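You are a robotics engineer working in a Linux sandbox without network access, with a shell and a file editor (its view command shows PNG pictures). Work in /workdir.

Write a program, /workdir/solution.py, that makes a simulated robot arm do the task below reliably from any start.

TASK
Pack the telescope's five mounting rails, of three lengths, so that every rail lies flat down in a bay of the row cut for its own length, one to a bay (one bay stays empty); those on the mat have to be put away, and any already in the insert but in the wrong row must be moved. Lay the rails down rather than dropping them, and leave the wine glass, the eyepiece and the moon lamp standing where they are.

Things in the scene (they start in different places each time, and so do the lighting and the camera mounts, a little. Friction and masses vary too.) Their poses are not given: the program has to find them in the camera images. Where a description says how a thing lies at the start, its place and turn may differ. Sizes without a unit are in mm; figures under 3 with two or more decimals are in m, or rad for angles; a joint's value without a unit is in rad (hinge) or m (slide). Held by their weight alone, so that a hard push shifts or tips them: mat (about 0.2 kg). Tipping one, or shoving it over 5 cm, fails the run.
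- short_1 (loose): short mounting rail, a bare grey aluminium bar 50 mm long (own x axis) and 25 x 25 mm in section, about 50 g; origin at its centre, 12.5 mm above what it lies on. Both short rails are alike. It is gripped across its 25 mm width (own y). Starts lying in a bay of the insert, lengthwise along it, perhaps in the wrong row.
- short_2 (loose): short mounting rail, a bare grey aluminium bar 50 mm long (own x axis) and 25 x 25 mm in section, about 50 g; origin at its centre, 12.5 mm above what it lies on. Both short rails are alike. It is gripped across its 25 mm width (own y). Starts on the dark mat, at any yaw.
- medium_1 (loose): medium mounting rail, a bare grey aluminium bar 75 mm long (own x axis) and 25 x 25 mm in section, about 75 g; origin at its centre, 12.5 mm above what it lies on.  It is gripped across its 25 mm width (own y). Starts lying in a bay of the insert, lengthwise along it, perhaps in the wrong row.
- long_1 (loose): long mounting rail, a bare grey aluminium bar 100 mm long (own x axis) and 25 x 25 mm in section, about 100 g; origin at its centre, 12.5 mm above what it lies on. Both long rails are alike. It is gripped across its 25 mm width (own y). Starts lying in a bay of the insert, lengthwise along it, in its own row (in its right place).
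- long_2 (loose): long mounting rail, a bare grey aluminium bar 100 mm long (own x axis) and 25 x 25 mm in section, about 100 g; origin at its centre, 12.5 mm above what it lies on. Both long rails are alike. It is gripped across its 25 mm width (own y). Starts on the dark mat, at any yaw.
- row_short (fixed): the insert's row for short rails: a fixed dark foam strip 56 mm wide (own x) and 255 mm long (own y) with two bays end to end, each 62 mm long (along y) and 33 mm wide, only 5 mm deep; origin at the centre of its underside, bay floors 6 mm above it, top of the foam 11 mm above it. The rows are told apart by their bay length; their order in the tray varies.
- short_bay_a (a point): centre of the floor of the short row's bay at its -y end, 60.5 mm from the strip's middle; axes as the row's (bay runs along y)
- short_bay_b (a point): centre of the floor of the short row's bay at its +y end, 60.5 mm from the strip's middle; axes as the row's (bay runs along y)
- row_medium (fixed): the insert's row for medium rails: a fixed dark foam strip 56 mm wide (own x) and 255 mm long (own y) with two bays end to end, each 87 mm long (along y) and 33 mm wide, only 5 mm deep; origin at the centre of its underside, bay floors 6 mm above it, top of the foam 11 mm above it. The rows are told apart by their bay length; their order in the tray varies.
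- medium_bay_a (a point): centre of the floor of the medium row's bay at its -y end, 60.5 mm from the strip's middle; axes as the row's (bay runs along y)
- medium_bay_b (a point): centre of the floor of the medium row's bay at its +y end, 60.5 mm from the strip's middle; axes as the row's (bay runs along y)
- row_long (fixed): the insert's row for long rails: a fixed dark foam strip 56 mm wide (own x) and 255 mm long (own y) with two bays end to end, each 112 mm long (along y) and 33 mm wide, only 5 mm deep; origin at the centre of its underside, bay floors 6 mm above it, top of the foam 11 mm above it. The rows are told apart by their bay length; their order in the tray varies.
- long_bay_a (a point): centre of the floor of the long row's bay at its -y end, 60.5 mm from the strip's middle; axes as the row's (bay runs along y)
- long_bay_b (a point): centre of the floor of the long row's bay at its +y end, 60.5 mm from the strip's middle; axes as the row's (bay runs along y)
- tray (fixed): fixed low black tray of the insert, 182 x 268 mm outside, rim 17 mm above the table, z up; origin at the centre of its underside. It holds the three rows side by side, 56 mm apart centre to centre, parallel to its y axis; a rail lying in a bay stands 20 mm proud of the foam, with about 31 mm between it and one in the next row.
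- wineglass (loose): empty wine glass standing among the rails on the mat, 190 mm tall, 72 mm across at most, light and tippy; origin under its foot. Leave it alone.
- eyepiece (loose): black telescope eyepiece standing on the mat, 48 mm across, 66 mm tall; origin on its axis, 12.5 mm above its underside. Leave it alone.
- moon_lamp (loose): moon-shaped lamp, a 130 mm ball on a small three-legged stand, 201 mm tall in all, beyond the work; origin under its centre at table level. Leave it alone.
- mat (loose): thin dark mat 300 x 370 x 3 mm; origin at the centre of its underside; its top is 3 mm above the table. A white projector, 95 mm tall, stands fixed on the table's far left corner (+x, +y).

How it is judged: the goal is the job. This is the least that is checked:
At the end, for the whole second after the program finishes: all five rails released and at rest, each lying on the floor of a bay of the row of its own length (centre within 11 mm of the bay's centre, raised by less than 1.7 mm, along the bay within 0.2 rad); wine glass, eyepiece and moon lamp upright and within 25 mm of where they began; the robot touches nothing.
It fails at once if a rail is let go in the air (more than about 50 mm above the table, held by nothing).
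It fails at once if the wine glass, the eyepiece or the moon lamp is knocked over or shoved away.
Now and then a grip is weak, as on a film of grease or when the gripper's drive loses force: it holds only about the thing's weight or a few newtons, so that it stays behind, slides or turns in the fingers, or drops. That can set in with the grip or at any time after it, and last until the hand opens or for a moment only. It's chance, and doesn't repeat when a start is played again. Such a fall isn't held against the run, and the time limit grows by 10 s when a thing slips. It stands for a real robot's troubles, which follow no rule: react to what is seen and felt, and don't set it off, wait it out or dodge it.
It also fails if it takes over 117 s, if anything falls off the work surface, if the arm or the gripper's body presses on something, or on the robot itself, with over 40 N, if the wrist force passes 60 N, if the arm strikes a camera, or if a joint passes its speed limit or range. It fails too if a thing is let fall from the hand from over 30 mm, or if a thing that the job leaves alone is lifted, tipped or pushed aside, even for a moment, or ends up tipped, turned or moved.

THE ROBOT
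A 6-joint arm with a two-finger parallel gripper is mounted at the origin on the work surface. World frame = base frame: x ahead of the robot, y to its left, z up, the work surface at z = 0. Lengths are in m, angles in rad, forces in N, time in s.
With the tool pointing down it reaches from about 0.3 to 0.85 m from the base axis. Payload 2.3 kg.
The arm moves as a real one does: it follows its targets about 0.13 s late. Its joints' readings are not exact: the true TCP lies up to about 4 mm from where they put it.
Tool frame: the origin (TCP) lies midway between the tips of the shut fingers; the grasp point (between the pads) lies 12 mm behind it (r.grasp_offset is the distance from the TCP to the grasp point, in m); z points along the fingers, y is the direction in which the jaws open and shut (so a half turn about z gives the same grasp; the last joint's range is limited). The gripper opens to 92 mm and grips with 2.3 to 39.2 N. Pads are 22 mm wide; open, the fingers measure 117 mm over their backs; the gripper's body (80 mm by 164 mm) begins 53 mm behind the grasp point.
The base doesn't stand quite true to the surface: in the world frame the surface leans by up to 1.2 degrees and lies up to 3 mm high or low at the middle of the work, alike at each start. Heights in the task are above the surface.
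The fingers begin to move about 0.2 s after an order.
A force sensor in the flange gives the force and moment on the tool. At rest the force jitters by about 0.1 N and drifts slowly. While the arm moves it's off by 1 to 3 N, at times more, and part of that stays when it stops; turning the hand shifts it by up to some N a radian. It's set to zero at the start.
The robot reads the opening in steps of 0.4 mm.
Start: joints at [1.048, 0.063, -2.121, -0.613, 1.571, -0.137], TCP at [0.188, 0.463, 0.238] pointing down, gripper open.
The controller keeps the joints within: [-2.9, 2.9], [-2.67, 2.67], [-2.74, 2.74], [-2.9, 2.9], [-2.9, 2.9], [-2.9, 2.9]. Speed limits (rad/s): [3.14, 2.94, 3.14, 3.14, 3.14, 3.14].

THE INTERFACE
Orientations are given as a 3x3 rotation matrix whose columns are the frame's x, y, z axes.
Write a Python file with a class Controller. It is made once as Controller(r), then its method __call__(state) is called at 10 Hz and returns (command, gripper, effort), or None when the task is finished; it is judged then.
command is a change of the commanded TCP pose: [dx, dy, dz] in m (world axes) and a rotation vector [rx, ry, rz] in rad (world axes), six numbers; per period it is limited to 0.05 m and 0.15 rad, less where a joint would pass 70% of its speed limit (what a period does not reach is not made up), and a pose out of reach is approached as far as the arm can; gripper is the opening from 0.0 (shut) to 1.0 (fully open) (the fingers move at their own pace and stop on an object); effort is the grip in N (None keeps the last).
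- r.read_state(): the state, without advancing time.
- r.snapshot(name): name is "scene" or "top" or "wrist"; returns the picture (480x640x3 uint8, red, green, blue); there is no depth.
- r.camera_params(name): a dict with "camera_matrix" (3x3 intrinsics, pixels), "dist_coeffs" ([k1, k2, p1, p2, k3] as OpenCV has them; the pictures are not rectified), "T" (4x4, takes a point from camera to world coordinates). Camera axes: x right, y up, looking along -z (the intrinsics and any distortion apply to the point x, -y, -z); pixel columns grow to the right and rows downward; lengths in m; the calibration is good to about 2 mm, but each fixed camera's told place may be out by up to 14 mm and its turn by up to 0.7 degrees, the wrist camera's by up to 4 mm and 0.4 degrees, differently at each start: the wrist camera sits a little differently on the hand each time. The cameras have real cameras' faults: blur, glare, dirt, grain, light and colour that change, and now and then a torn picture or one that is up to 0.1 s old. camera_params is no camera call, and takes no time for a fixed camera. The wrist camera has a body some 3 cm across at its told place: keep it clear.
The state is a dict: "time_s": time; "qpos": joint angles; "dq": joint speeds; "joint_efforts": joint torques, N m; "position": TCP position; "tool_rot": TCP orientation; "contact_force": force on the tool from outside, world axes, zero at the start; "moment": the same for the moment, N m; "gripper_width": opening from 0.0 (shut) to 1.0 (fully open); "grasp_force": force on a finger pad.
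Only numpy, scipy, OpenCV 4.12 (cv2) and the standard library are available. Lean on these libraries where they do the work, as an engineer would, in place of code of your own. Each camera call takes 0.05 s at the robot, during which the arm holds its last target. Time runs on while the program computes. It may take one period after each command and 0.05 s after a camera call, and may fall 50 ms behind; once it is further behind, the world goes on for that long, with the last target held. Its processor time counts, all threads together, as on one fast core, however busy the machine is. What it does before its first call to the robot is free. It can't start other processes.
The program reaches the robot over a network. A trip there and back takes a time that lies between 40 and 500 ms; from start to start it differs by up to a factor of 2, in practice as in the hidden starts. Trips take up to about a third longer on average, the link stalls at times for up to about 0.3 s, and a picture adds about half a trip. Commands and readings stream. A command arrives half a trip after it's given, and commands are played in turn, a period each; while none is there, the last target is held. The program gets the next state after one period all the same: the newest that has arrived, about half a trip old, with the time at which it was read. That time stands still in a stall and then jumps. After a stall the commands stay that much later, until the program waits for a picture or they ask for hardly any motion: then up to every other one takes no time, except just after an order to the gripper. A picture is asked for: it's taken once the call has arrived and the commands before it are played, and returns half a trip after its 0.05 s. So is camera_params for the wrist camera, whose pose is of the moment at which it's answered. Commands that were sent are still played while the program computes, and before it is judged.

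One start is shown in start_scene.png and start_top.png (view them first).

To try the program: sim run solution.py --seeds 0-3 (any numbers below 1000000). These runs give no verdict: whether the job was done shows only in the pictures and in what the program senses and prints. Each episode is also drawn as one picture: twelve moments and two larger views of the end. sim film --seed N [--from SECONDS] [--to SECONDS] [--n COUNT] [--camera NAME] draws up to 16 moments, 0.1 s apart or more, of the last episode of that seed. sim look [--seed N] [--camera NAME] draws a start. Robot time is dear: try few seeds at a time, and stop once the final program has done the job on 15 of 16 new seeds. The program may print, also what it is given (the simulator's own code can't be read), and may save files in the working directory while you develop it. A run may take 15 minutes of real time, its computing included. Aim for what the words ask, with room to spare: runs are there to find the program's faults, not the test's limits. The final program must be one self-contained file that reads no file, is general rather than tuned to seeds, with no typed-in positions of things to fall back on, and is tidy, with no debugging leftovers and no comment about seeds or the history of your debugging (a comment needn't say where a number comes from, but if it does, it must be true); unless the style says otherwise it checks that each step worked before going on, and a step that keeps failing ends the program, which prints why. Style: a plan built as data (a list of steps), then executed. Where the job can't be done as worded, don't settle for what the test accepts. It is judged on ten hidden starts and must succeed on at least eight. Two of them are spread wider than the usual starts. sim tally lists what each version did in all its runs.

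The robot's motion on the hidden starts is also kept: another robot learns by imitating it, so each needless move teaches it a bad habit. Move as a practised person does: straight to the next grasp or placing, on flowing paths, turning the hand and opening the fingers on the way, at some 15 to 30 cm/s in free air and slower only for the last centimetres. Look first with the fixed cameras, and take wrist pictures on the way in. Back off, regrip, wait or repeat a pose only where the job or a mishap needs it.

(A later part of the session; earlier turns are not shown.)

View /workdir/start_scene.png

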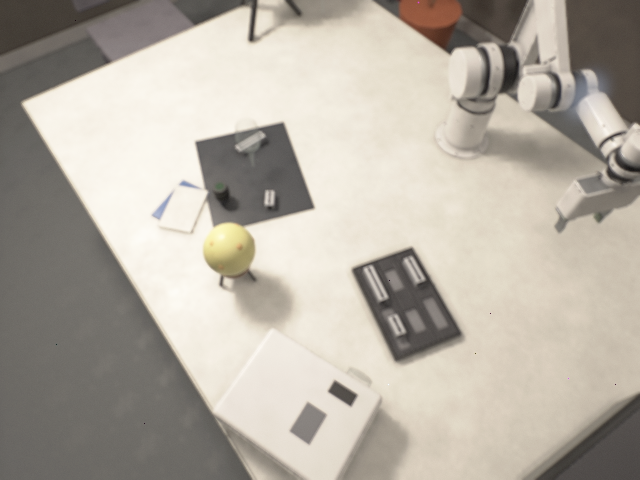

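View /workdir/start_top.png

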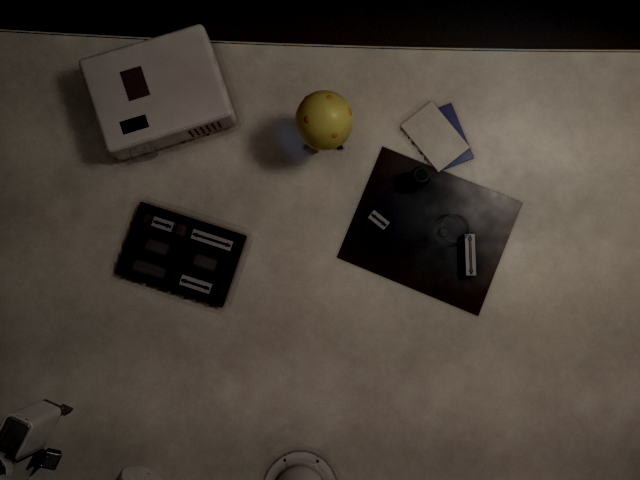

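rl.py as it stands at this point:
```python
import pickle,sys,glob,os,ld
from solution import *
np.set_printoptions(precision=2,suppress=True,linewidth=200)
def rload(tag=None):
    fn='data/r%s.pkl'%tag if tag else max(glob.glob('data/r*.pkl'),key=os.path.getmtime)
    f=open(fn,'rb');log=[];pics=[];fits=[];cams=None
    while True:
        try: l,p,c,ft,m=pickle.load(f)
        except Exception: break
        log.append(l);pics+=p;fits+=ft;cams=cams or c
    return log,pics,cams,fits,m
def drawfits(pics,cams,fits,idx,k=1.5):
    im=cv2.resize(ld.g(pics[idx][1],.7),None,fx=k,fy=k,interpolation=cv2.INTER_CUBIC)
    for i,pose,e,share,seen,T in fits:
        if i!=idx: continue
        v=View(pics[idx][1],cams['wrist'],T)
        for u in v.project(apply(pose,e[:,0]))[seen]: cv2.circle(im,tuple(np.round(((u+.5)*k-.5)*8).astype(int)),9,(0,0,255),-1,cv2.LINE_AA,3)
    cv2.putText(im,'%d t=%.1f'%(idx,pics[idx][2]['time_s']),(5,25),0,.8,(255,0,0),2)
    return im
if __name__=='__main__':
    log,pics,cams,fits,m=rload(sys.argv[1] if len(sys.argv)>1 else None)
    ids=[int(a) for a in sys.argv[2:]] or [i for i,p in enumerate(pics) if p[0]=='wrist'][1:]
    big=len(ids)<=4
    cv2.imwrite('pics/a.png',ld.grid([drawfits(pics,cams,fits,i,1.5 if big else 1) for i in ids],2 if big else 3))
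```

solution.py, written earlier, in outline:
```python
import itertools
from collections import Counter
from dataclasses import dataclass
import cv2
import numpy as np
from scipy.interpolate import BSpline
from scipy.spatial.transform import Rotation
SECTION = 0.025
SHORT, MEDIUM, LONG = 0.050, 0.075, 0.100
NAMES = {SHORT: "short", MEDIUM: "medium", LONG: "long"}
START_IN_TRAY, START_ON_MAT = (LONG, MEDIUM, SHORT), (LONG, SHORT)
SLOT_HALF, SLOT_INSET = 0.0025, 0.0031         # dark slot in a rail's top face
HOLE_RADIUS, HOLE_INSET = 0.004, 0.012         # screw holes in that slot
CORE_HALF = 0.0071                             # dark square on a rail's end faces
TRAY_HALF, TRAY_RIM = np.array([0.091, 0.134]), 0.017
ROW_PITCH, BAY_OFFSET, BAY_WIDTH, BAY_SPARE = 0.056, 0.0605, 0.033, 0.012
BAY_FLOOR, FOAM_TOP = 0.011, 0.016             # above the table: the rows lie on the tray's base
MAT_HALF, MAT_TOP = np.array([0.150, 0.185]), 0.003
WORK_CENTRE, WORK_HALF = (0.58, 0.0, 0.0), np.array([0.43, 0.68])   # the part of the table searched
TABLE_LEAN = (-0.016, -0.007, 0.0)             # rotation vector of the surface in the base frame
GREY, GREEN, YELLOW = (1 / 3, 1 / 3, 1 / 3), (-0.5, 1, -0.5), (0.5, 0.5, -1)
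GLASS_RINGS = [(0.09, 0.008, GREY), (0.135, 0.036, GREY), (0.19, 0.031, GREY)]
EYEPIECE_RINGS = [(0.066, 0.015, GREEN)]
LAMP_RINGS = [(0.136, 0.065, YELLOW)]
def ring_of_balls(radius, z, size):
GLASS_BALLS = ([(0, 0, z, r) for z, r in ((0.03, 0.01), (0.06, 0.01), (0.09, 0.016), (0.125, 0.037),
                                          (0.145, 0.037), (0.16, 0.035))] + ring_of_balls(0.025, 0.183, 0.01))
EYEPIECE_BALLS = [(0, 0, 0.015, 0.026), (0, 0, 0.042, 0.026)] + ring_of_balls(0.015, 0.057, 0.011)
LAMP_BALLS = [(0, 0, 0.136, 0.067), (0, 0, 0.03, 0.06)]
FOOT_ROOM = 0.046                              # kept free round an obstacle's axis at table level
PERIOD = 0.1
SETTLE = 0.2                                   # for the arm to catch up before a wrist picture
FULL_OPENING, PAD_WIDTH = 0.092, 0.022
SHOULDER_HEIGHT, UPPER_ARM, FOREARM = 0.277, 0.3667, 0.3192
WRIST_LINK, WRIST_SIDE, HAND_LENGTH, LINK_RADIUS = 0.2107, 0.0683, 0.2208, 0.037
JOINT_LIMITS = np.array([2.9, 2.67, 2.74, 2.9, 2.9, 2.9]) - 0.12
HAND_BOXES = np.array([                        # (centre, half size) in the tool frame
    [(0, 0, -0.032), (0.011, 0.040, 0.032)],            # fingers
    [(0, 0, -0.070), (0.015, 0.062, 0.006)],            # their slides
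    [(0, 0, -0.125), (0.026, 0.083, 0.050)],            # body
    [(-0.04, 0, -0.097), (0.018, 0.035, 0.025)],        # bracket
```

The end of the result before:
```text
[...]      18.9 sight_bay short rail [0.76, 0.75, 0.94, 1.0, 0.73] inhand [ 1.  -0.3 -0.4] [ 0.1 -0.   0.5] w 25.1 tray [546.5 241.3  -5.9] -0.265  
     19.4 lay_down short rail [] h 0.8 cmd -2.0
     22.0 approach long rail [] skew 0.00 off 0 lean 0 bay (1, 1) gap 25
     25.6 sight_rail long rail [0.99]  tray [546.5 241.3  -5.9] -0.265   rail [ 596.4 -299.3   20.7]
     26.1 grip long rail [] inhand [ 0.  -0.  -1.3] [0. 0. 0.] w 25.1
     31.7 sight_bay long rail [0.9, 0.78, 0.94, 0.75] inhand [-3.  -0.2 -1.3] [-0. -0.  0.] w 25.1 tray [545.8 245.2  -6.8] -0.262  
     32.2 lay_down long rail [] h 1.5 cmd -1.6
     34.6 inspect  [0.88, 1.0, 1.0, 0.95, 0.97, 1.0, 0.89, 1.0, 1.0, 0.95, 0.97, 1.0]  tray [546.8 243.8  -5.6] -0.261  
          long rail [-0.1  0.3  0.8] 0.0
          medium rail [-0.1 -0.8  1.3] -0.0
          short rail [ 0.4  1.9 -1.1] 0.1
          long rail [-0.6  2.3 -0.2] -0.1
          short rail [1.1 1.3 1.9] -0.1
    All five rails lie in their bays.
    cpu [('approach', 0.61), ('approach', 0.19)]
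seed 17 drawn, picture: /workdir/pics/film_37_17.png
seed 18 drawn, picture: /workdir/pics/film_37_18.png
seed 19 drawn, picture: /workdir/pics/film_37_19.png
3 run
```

```bash
cd /workdir && python3 - <<'E'
from rl import *
log,pics,cams,fits,m=rload('16714')
for i,p in enumerate(pics): print(i,p[0],round(p[2]['time_s'],2),np.round(p[2]['position']*1e3,1),np.round(p[2]['dq'],3))
for st,t,op,name,c in log:
    if 38.3<st['time_s']<43.3: print(round(st['time_s'],2),name,np.round(st['position']*1e3,1),np.round(t[:3]*1e3,1),round(st['gripper_width']*92,1),np.round(st['contact_force'],1),np.round(st['moment'],2))
n=len(pics)
cv2.imwrite('pics/a.png',np.hstack([drawfits(pics,cams,[f for f in fits if f[0]==n-2][-1:],n-2,2)[:,300:1100],drawfits(pics,cams,[],n-1,2.5)[:960,400:1300]]))
E
```

View /workdir/pics/a.png

```text
0 wrist 0.62 [187.9 462.8 237.9] [ 0. -0. -0.  0. -0. -0.]
1 top 1.07 [187.9 462.8 237.9] [-0.  0.  0.  0. -0. -0.]
2 scene 1.5 [187.9 462.8 237.9] [ 0.  0. -0. -0.  0.  0.]
3 wrist 4.74 [524.5 348.   98.9] [-0.  0.  0.  0. -0. -0.]
4 wrist 8.59 [467.4 353.3  97. ] [ 0.   -0.   -0.01 -0.   -0.    0.  ]
5 wrist 13.03 [435.4 236.6  98.5] [-0. -0. -0. -0.  0. -0.]
6 wrist 17.02 [543.4 207.7 101.1] [-0.  0.  0.  0. -0. -0.]
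7 wrist 22.88 [ 451.3 -120.5   98.7] [ 0.   -0.   -0.   -0.01  0.   -0.  ]
8 wrist 28.17 [581.5 350.5 101.1] [ 0.    0.01  0.01  0.   -0.    0.  ]
9 wrist 34.7 [655.1 -65.1  99.7] [-0.  0. -0. -0.  0. -0.]
10 wrist 39.89 [525.2 366.6  98.4] [-0.  0.  0. -0. -0. -0.]
11 wrist 44.42 [505.  290.2 154.9] [ 0.    0.   -0.01 -0.01  0.   -0.  ]
38.38 carry [572.3  94.  117.7] [541.3 243.7 100. ] 25.1 [-0.6  0.2 -2.4] [ 0.07 -0.22 -0.02]
38.48 carry [565.6 118.3 113.3] [537.2 271.3  99. ] 25.1 [1.4 0.5 0.1] [ 0.1  -0.19 -0.03]
38.59 carry [558.8 149.8 109.4] [533.4 298.7  98.3] 25.1 [-0.6 -1.4 -2.8] [ 0.13 -0.21 -0.01]
38.69 carry [552.6 176.9 106.1] [530.2 322.8  97.9] 25.1 [-0.1 -0.5 -2.2] [ 0.16 -0.17  0.01]
38.77 carry [548.4 199.6 104.3] [527.8 341.5  97.7] 25.1 [ 0.9 -2.3  0.6] [ 0.17 -0.17  0.01]
38.89 carry [544.1 232.  103.1] [526.4 352.4  97.6] 25.1 [-0.3 -0.6 -1.9] [ 0.2  -0.17  0.02]
38.98 carry [540.8 255.1 102.3] [525.5 359.5  97.6] 25.1 [ 0.9 -1.1 -0.2] [ 0.22 -0.13  0.02]
39.06 carry [537.5 278.  101.6] [524.6 366.6  97.6] 25.1 [ 2.3 -1.7 -1.3] [ 0.23 -0.15  0.03]
39.17 carry [533.3 308.7 100.9] [524.6 366.6  97.6] 25.1 [-1.3  0.9 -0.3] [ 0.28 -0.12  0.04]
39.29 carry [530.  333.9 100.4] [524.6 366.6  97.6] 25.1 [ 0.1 -1.4 -0.3] [ 0.31 -0.07  0.05]
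39.37 lay_down [528.5 345.2 100.1] [524.5 366.   95.4] 25.1 [-1.4 -2.4 -0.3] [ 0.31 -0.08  0.05]
40.02 lay_down [525.2 366.6  98.4] [524.1 364.4  89.1] 25.1 [-0.3 -2.6 -0.7] [ 0.28 -0.06  0.09]
40.16 lay_down [525.1 366.8  98.4] [523.5 361.6  78.4] 25.1 [-0.2 -2.5 -1. ] [ 0.28 -0.05  0.07]
40.23 lay_down [525.  366.9  98.3] [522.7 358.   63.6] 25.1 [-0.1 -2.5 -0.7] [ 0.27 -0.05  0.08]
40.35 lay_down [524.9 366.9  97.9] [522.  355.1  49.3] 25.1 [-0.3 -2.1 -1.1] [ 0.26 -0.05  0.05]
40.46 lay_down [525.2 367.1  95.3] [521.7 353.7  39.3] 25.1 [ 0.2 -1.6 -1.5] [ 0.26 -0.08  0.04]
40.53 lay_down [524.3 366.1  90.6] [521.6 353.2  33.2] 25.1 [-0.7 -1.2 -0.8] [ 0.27 -0.04  0.02]
40.59 lay_down [523.9 364.9  85.8] [521.6 352.9  27.8] 25.1 [ 0.2 -0.8 -0.4] [ 0.26 -0.03  0.04]
40.74 lay_down [522.8 359.8  66.5] [521.5 352.9  23.9] 25.1 [-0.1 -1.5 -0.8] [ 0.27 -0.07  0.05]
40.85 lay_down [521.  355.8  49.9] [521.5 352.9  22.1] 25.1 [-0.2 -1.7 -2.3] [ 0.28 -0.06  0.05]
40.96 lay_down [520.2 353.7  37.9] [521.5 352.9  20.6] 25.1 [-0.5 -1.4 -1.3] [ 0.28 -0.06  0.05]
41.03 lay_down [520.8 353.4  33.4] [521.5 352.9  19.3] 25.1 [-0.7 -1.7 -1.1] [ 0.27 -0.06  0.05]
41.16 lay_down [522.1 353.8  28.9] [521.5 352.9  18.2] 25.1 [-0.3 -1.8 -1.5] [ 0.28 -0.06  0.04]
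41.24 lay_down [522.1 353.7  25.9] [521.5 352.9  17.4] 25.1 [-0.3 -1.3 -1.8] [ 0.27 -0.06  0.05]
41.33 lay_down [521.8 353.4  23.3] [521.5 352.9  16.9] 25.1 [-0.1 -1.7 -1.3] [ 0.28 -0.05  0.04]
41.45 lay_down [521.9 353.4  21.6] [521.5 352.9  16.5] 25.1 [-0.3 -1.5 -0.8] [ 0.27 -0.07  0.04]
41.52 lay_down [522.  353.5  20.8] [521.5 352.9  16.1] 25.1 [-0.6 -1.7 -0.8] [ 0.27 -0.06  0.04]
41.66 release [522.4 353.6  19.7] [521.5 352.9  19.7] 25.1 [-0.3 -2.6  3.8] [0.05 0.03 0.06]
41.75 release [522.4 353.5  19. ] [521.5 352.9  19.7] 25.1 [-0.8 -2.7  3.8] [0.   0.01 0.05]
41.85 release [522.3 353.4  18.2] [521.5 352.9  19.7] 25.1 [-0.3 -2.8  4. ] [-0.04 -0.01  0.06]
41.96 release [522.6 353.5  18. ] [521.5 352.9  19.7] 25.1 [-1.3 -2.7  8.7] [-0.43  0.32 -0.  ]
42.04 release [522.6 353.5  18. ] [521.5 352.9  19.7] 25.1 [-1.3 -2.7  7.7] [-0.38  0.28  0.  ]
42.16 release [521.8 353.1  18.6] [521.5 352.9  19.7] 25.9 [-0.5 -1.5  0.4] [ 0.19 -0.03  0.04]
42.26 inspect [521.8 353.1  19.5] [521.5 352.9  22.1] 33.5 [-0.5 -1.8  0.8] [ 0.2  -0.02  0.06]
42.36 inspect [521.8 353.1  19.8] [521.6 352.9  27.6] 34.6 [-0.3 -1.9  0. ] [ 0.18 -0.05  0.04]
42.45 inspect [521.8 353.1  19.8] [521.6 353.2  34.9] 35.0 [-0.3 -1.7  0.2] [ 0.19 -0.04  0.05]
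42.54 inspect [521.7 353.1  19.8] [521.8 354.1  46.9] 35.0 [-0.4 -1.5  0.1] [ 0.19 -0.04  0.04]
42.64 inspect [521.6 353.   20. ] [522.6 357.7  63.4] 35.0 [-0.3 -1.8 -0.1] [ 0.19 -0.05  0.04]
42.75 inspect [521.3 352.8  22.1] [524.1 364.5  83.4] 35.0 [-0.5 -1.5 -0.4] [ 0.2  -0.06  0.05]
42.82 inspect [521.2 352.8  25.1] [524.5 366.7 101.7] 35.0 [-0.6 -1.5 -0.6] [ 0.2  -0.05  0.04]
42.95 inspect [520.9 352.7  34.8] [522.6 359.7 116.6] 35.0 [ 0.1 -0.9 -0.2] [ 0.2  -0.03  0.03]
43.03 inspect [521.4 353.2  44.3] [518.8 344.9 130.5] 35.0 [ 0.3 -1.2 -0.2] [ 0.2  -0.07  0.04]
43.15 inspect [523.3 356.8  62.1] [514.3 327.4 142.5] 35.0 [-0.6 -1.7  0.2] [ 0.18 -0.05  0.07]
43.21 inspect [523.6 359.   70.3] [510.3 311.9 148.6] 35.0 [-0.6 -2.1 -0.3] [ 0.19 -0.04  0.07]
43.29 inspect [524.4 363.3  84.3] [507.4 300.4 151.5] 35.0 [ 0.4 -0.2  0.6] [ 0.21 -0.04  0.03]
```

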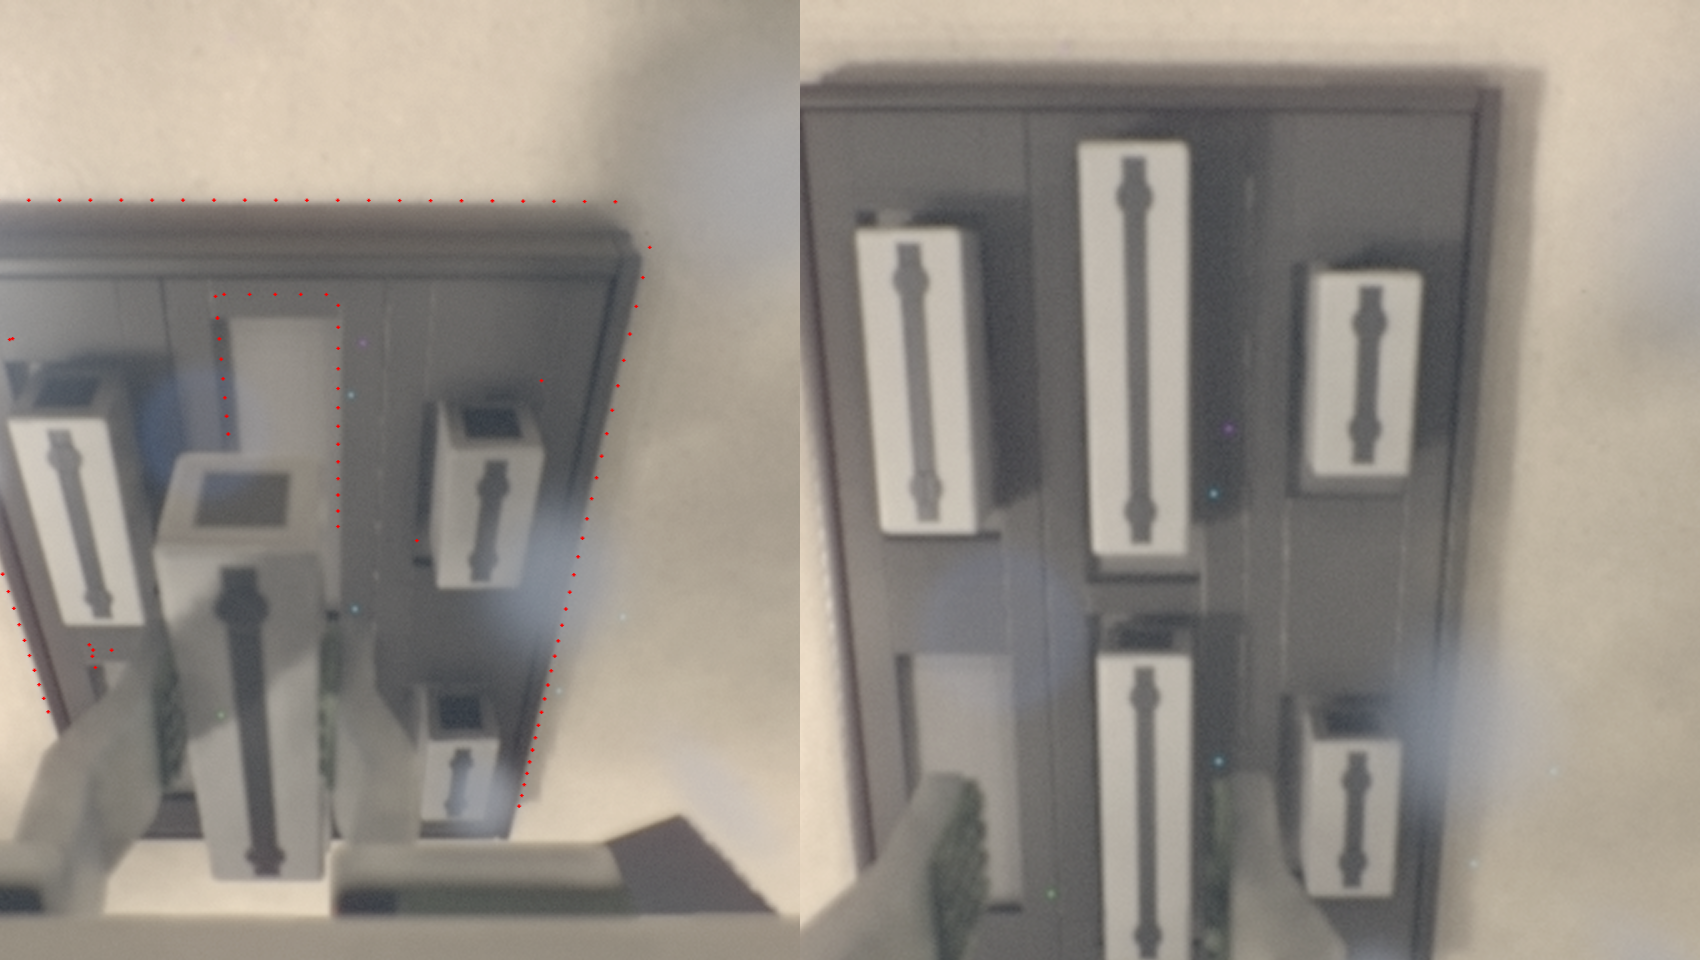

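```bash
cd /workdir && cat > mkset.py <<'E'
from rl import *
S=[]
for fn in sorted(glob.glob('data/r*.pkl')):
    tag=fn[6:-4]
    log,pics,cams,fits,m=rload(tag)
    try: L=Layout(View(pics[1][1],cams['top']),View(pics[2][1],cams['scene']))
    except Exception as ex: print(tag,ex);continue
    n=0
    for i,p in enumerate(pics):
        f=[x for x in fits if x[0]==i and np.abs(x[2][:,0,1]).max()>.12]
        if not f or f[-1][3]<.4: continue
        rails=[(round(2*np.abs(x[2][:,0,0]).max()/.025)*.025,x[1],x[3]) for x in fits if x[0]==i and np.abs(x[2][:,0,1]).max()<.02]
        S.append(dict(tag=tag,i=i,img=p[1],st=p[2],cam=cams['wrist'],T=f[-1][5],tray=f[-1][1],edges=f[-1][2],seen=f[-1][4],rows=L.rows,rails=rails));n+=1
    print(tag,n)
pickle.dump(S,open('data/set.p','wb'))
E
python3 mkset.py; cat > t15.py <<'E'
from rl import *
S=pickle.load(open('data/set.p','rb'))
acc=0;cnt=0;ends=[]
for s in S:
    v=View(s['img'],s['cam'],s['T']);v.hide(hand_solids(tool_frame(s['st']),s['st']['gripper_width']*.092))
    A=s['tray']@raised(FOAM_TOP)
    ok=np.zeros(v.gray.shape,np.float32);ok[6:-6,6:-6]=1;ok*=1-v.hidden
    im=np.log(v.plan_view(A,(.105,.15),.00025)+5);w=v.plan_view(A,(.105,.15),.00025,ok)>.99
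    im-=cv2.GaussianBlur(im,(0,0),12)
    acc=acc+im*w;cnt=cnt+w
    for sg in(-1,1):
        c=600+sg*512;sl=np.s_[120:720,c-50:c+51]
        if w[sl].mean()>.7: ends.append(((im[sl]*w[sl]).sum(0)/(w[sl].sum(0)+1))[::sg])
a=acc/(cnt+1e-6)
top=np.clip(128+600*a,0,255).astype(np.uint8)
E=np.clip(128+400*np.array(ends),0,255).astype(np.uint8)
cv2.imwrite('pics/a.png',np.hstack([top,cv2.resize(E,(505,top.shape[0]),interpolation=cv2.INTER_NEAREST)]))
py=a[120:720].mean(0);px=a[:,120:1080].mean(1)
for nm,p,c,r in(('y',py,600,range(496,548,2)),('x',px,420,range(324,376,2))):
    print(nm,[(k/4,round(float(p[c+k]),2),round(float(p[c-k]),2)) for k in r])
E
python3 t15.py
```

View /workdir/pics/a.png

```text
16521 8
16606 5
16714 7
16715 9
16858 7
17063 9
17093 8
17146 15
17153 5
17171 7
17245 10
17289 5
17300 15
17330 10
17394 8
17455 5
1a 11
y [(124.0, 0.03, 0.03), (124.5, 0.03, 0.03), (125.0, 0.03, 0.02), (125.5, 0.02, 0.01), (126.0, 0.01, -0.0), (126.5, -0.01, -0.03), (127.0, -0.05, -0.06), (127.5, -0.08, -0.1), (128.0, -0.1, -0.12), (128.5, -0.1, -0.14), (129.0, -0.1, -0.13), (129.5, -0.08, -0.12), (130.0, -0.07, -0.11), (130.5, -0.08, -0.11), (131.0, -0.08, -0.11), (131.5, -0.09, -0.1), (132.0, -0.1, -0.09), (132.5, -0.1, -0.06), (133.0, -0.08, -0.02), (133.5, -0.04, 0.03), (134.0, 0.02, 0.07), (134.5, 0.06, 0.11), (135.0, 0.09, 0.12), (135.5, 0.1, 0.12), (136.0, 0.09, 0.11), (136.5, 0.08, 0.09)]
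x [(81.0, 0.05, 0.07), (81.5, 0.05, 0.07), (82.0, 0.04, 0.06), (82.5, 0.02, 0.04), (83.0, -0.04, -0.01), (83.5, -0.11, -0.07), (84.0, -0.19, -0.15), (84.5, -0.24, -0.21), (85.0, -0.23, -0.23), (85.5, -0.18, -0.2), (86.0, -0.12, -0.16), (86.5, -0.07, -0.12), (87.0, -0.05, -0.1), (87.5, -0.05, -0.09), (88.0, -0.07, -0.11), (88.5, -0.1, -0.12), (89.0, -0.12, -0.14), (89.5, -0.11, -0.12), (90.0, -0.07, -0.08), (90.5, -0.0, -0.01), (91.0, 0.06, 0.06), (91.5, 0.11, 0.12), (92.0, 0.13, 0.15), (92.5, 0.13, 0.15), (93.0, 0.11, 0.14), (93.5, 0.09, 0.12)]
```

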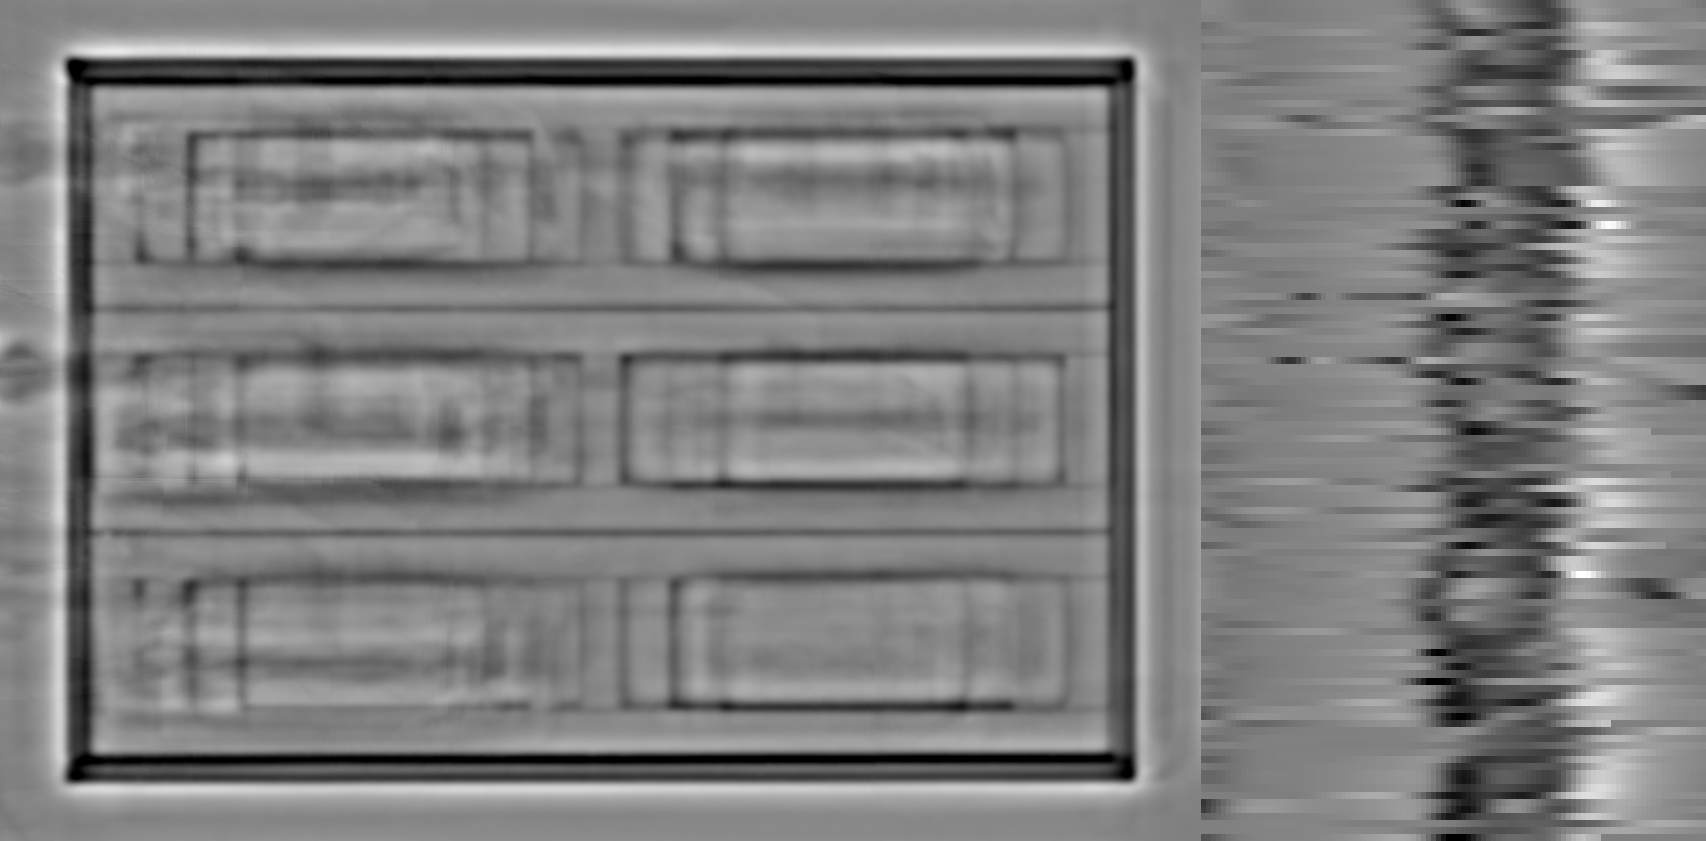

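```bash
cd /workdir && cat > mkset.py <<'E'
from rl import *
S=[]
for fn in sorted(glob.glob('data/r*.pkl')):
    tag=fn[6:-4]
    if tag in('1a',): continue
    log,pics,cams,fits,m=rload(tag)
    L=Layout(View(pics[1][1],cams['top']),View(pics[2][1],cams['scene']))
    occ={L.bay_under(r):(r.length,k,np.linalg.inv(L.tray.pose)@r.pose) for k,r in enumerate(L.rails) if L.in_tray(r)}
    ev=[];names=[l[3] for l in log]
    for j in range(1,len(log)):
        if names[j-1]=='grip' and names[j]=='carry': ev.append((log[j][0]['time_s'],'g',log[j][0]['position']))
        if names[j-1]=='lay_down' and names[j] in('release','let_go'): ev.append((log[j][0]['time_s'],'r',log[j][0]['position']))
    ev+=[(p[2]['time_s'],'p',i) for i,p in enumerate(pics)];ev.sort(key=lambda e:e[0]);tray=L.tray.pose;k=10;n=0
    for t,kind,x in ev:
        if kind!='p':
            q=local(tray,x)
            if (np.abs(q[:2])<TRAY_HALF).all():
                b=nearest_bay(q)
                if kind=='g': occ.pop(b,None)
                else: k+=1;occ[b]=(L.rows[b[0]],k,frame((*bay_centre(b),.0235),(0,0,np.pi/2)))
            continue
        i=x;p=pics[i]
        f=[x for x in fits if x[0]==i and np.abs(x[2][:,0,1]).max()>.12]
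        if not f or f[-1][3]<.4: continue
        tray=f[-1][1];held=[]
        if .022<p[2]['gripper_width']*.092<.029:
            h=max([x for x in fits if x[0]==i and np.abs(x[2][:,0,1]).max()<.02 and x[1][2,3]>.05],key=lambda x:x[3],default=None)
            if h is None: continue
            held=[Rail(h[1],round(2*np.abs(h[2][:,0,0]).max()/.025)*.025).solid()]
        v=View(p[1],cams['wrist'],f[-1][5]);hand=hand_solids(tool_frame(p[2]),p[2]['gripper_width']*.092)+held;v.hide(hand)
        rails=[]
        for b,(ln,kk,rel) in occ.items():
            r=Rail(tray@rel,ln);good=None
            if v.sees(v.project(r.footprint()+(0,0,.0125))).mean()>.85: good=Controller.fit_rail(None,v,r,r.pose,.009)
            rails.append((kk,ln,rel,good))
        S.append(dict(tag=tag,i=i,img=p[1],cam=cams['wrist'],T=v.T,tray=tray,hand=hand,held=bool(held),rows=L.rows,rails=rails));n+=1
    print(tag,n,end='; ')
pickle.dump(S,open('data/set.p','wb'))
E
python3 mkset.py; cat > bench.py <<'E'
from rl import *
import solution,collections,time
S=pickle.load(open('data/set.p','rb'))
def bench(fitter,show=0):
    rng=np.random.default_rng(0);res=collections.defaultdict(list);t=time.process_time();out=[];sh=[]
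    for n,s in enumerate(S):
        v=View(s['img'],s['cam'],s['T'])
        p=fitter(s,v,s['tray']@frame((*rng.uniform(-.003,.003,2),0),(0,0,rng.uniform(-.006,.006))))
        if isinstance(p,tuple): sh.append(p[1]);p=p[0]
        out.append(p)
        if p is None: print('fail',s['tag'],s['i']);continue
        for k,ln,rel,good in s['rails']:
            if good is not None:
                eye=s['T'][:3,3];a,b=local(p,eye),local(p,good[:3,3]+(0,0,.0125));q=a+(b-a)*(a[2]-.036)/(a[2]-b[2])
                res[s['tag'],k].append((n,*q[:2]*1e3))
    dev=collections.defaultdict(list)
    for key,a in res.items():
        a=np.array(a)
        if len(a)<3: continue
        for row in a: dev[int(row[0])].append(row[1:]-np.median(a[:,1:],axis=0))
    ids=list(dev);d=np.array([np.mean(dev[i],axis=0) for i in ids])
    print(len(d),'rms',np.sqrt((d**2).mean(0)),'p90',np.percentile(abs(d),90,axis=0),'max',abs(d).max(0),'cpu %.3f'%((time.process_time()-t)/len(S)),np.percentile(sh,[0,5,50]) if sh else '')
    w=np.argsort(-np.linalg.norm(d,axis=1))[:6];print('   worst',[(S[ids[i]]['tag'],S[ids[i]]['i'],np.round(d[i],1).tolist()) for i in w])
    return out,[ids[i] for i in w]
if __name__=='__main__': bench(lambda s,v,p:s['tray'])
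E
python3 bench.py
```

```text
16521 8; 16606 5; 16714 7; 16715 9; 16858 5; 17063 9; 17093 5; 17146 7; 17153 5; 17171 7; 17245 10; 17289 5; 17300 7; 17330 7; 17394 8; 17455 5; 50 rms [0.35 1.17] p90 [0.61 1.01] max [0.83 7.4 ] cpu 0.000 
   worst [('16714', 10, [0.0, -7.4]), ('17289', 8, [0.2, -2.1]), ('17063', 4, [-0.1, 1.1]), ('17063', 12, [0.0, -1.1]), ('17330', 15, [0.0, -1.0]), ('17171', 10, [-0.1, 1.0])]
```

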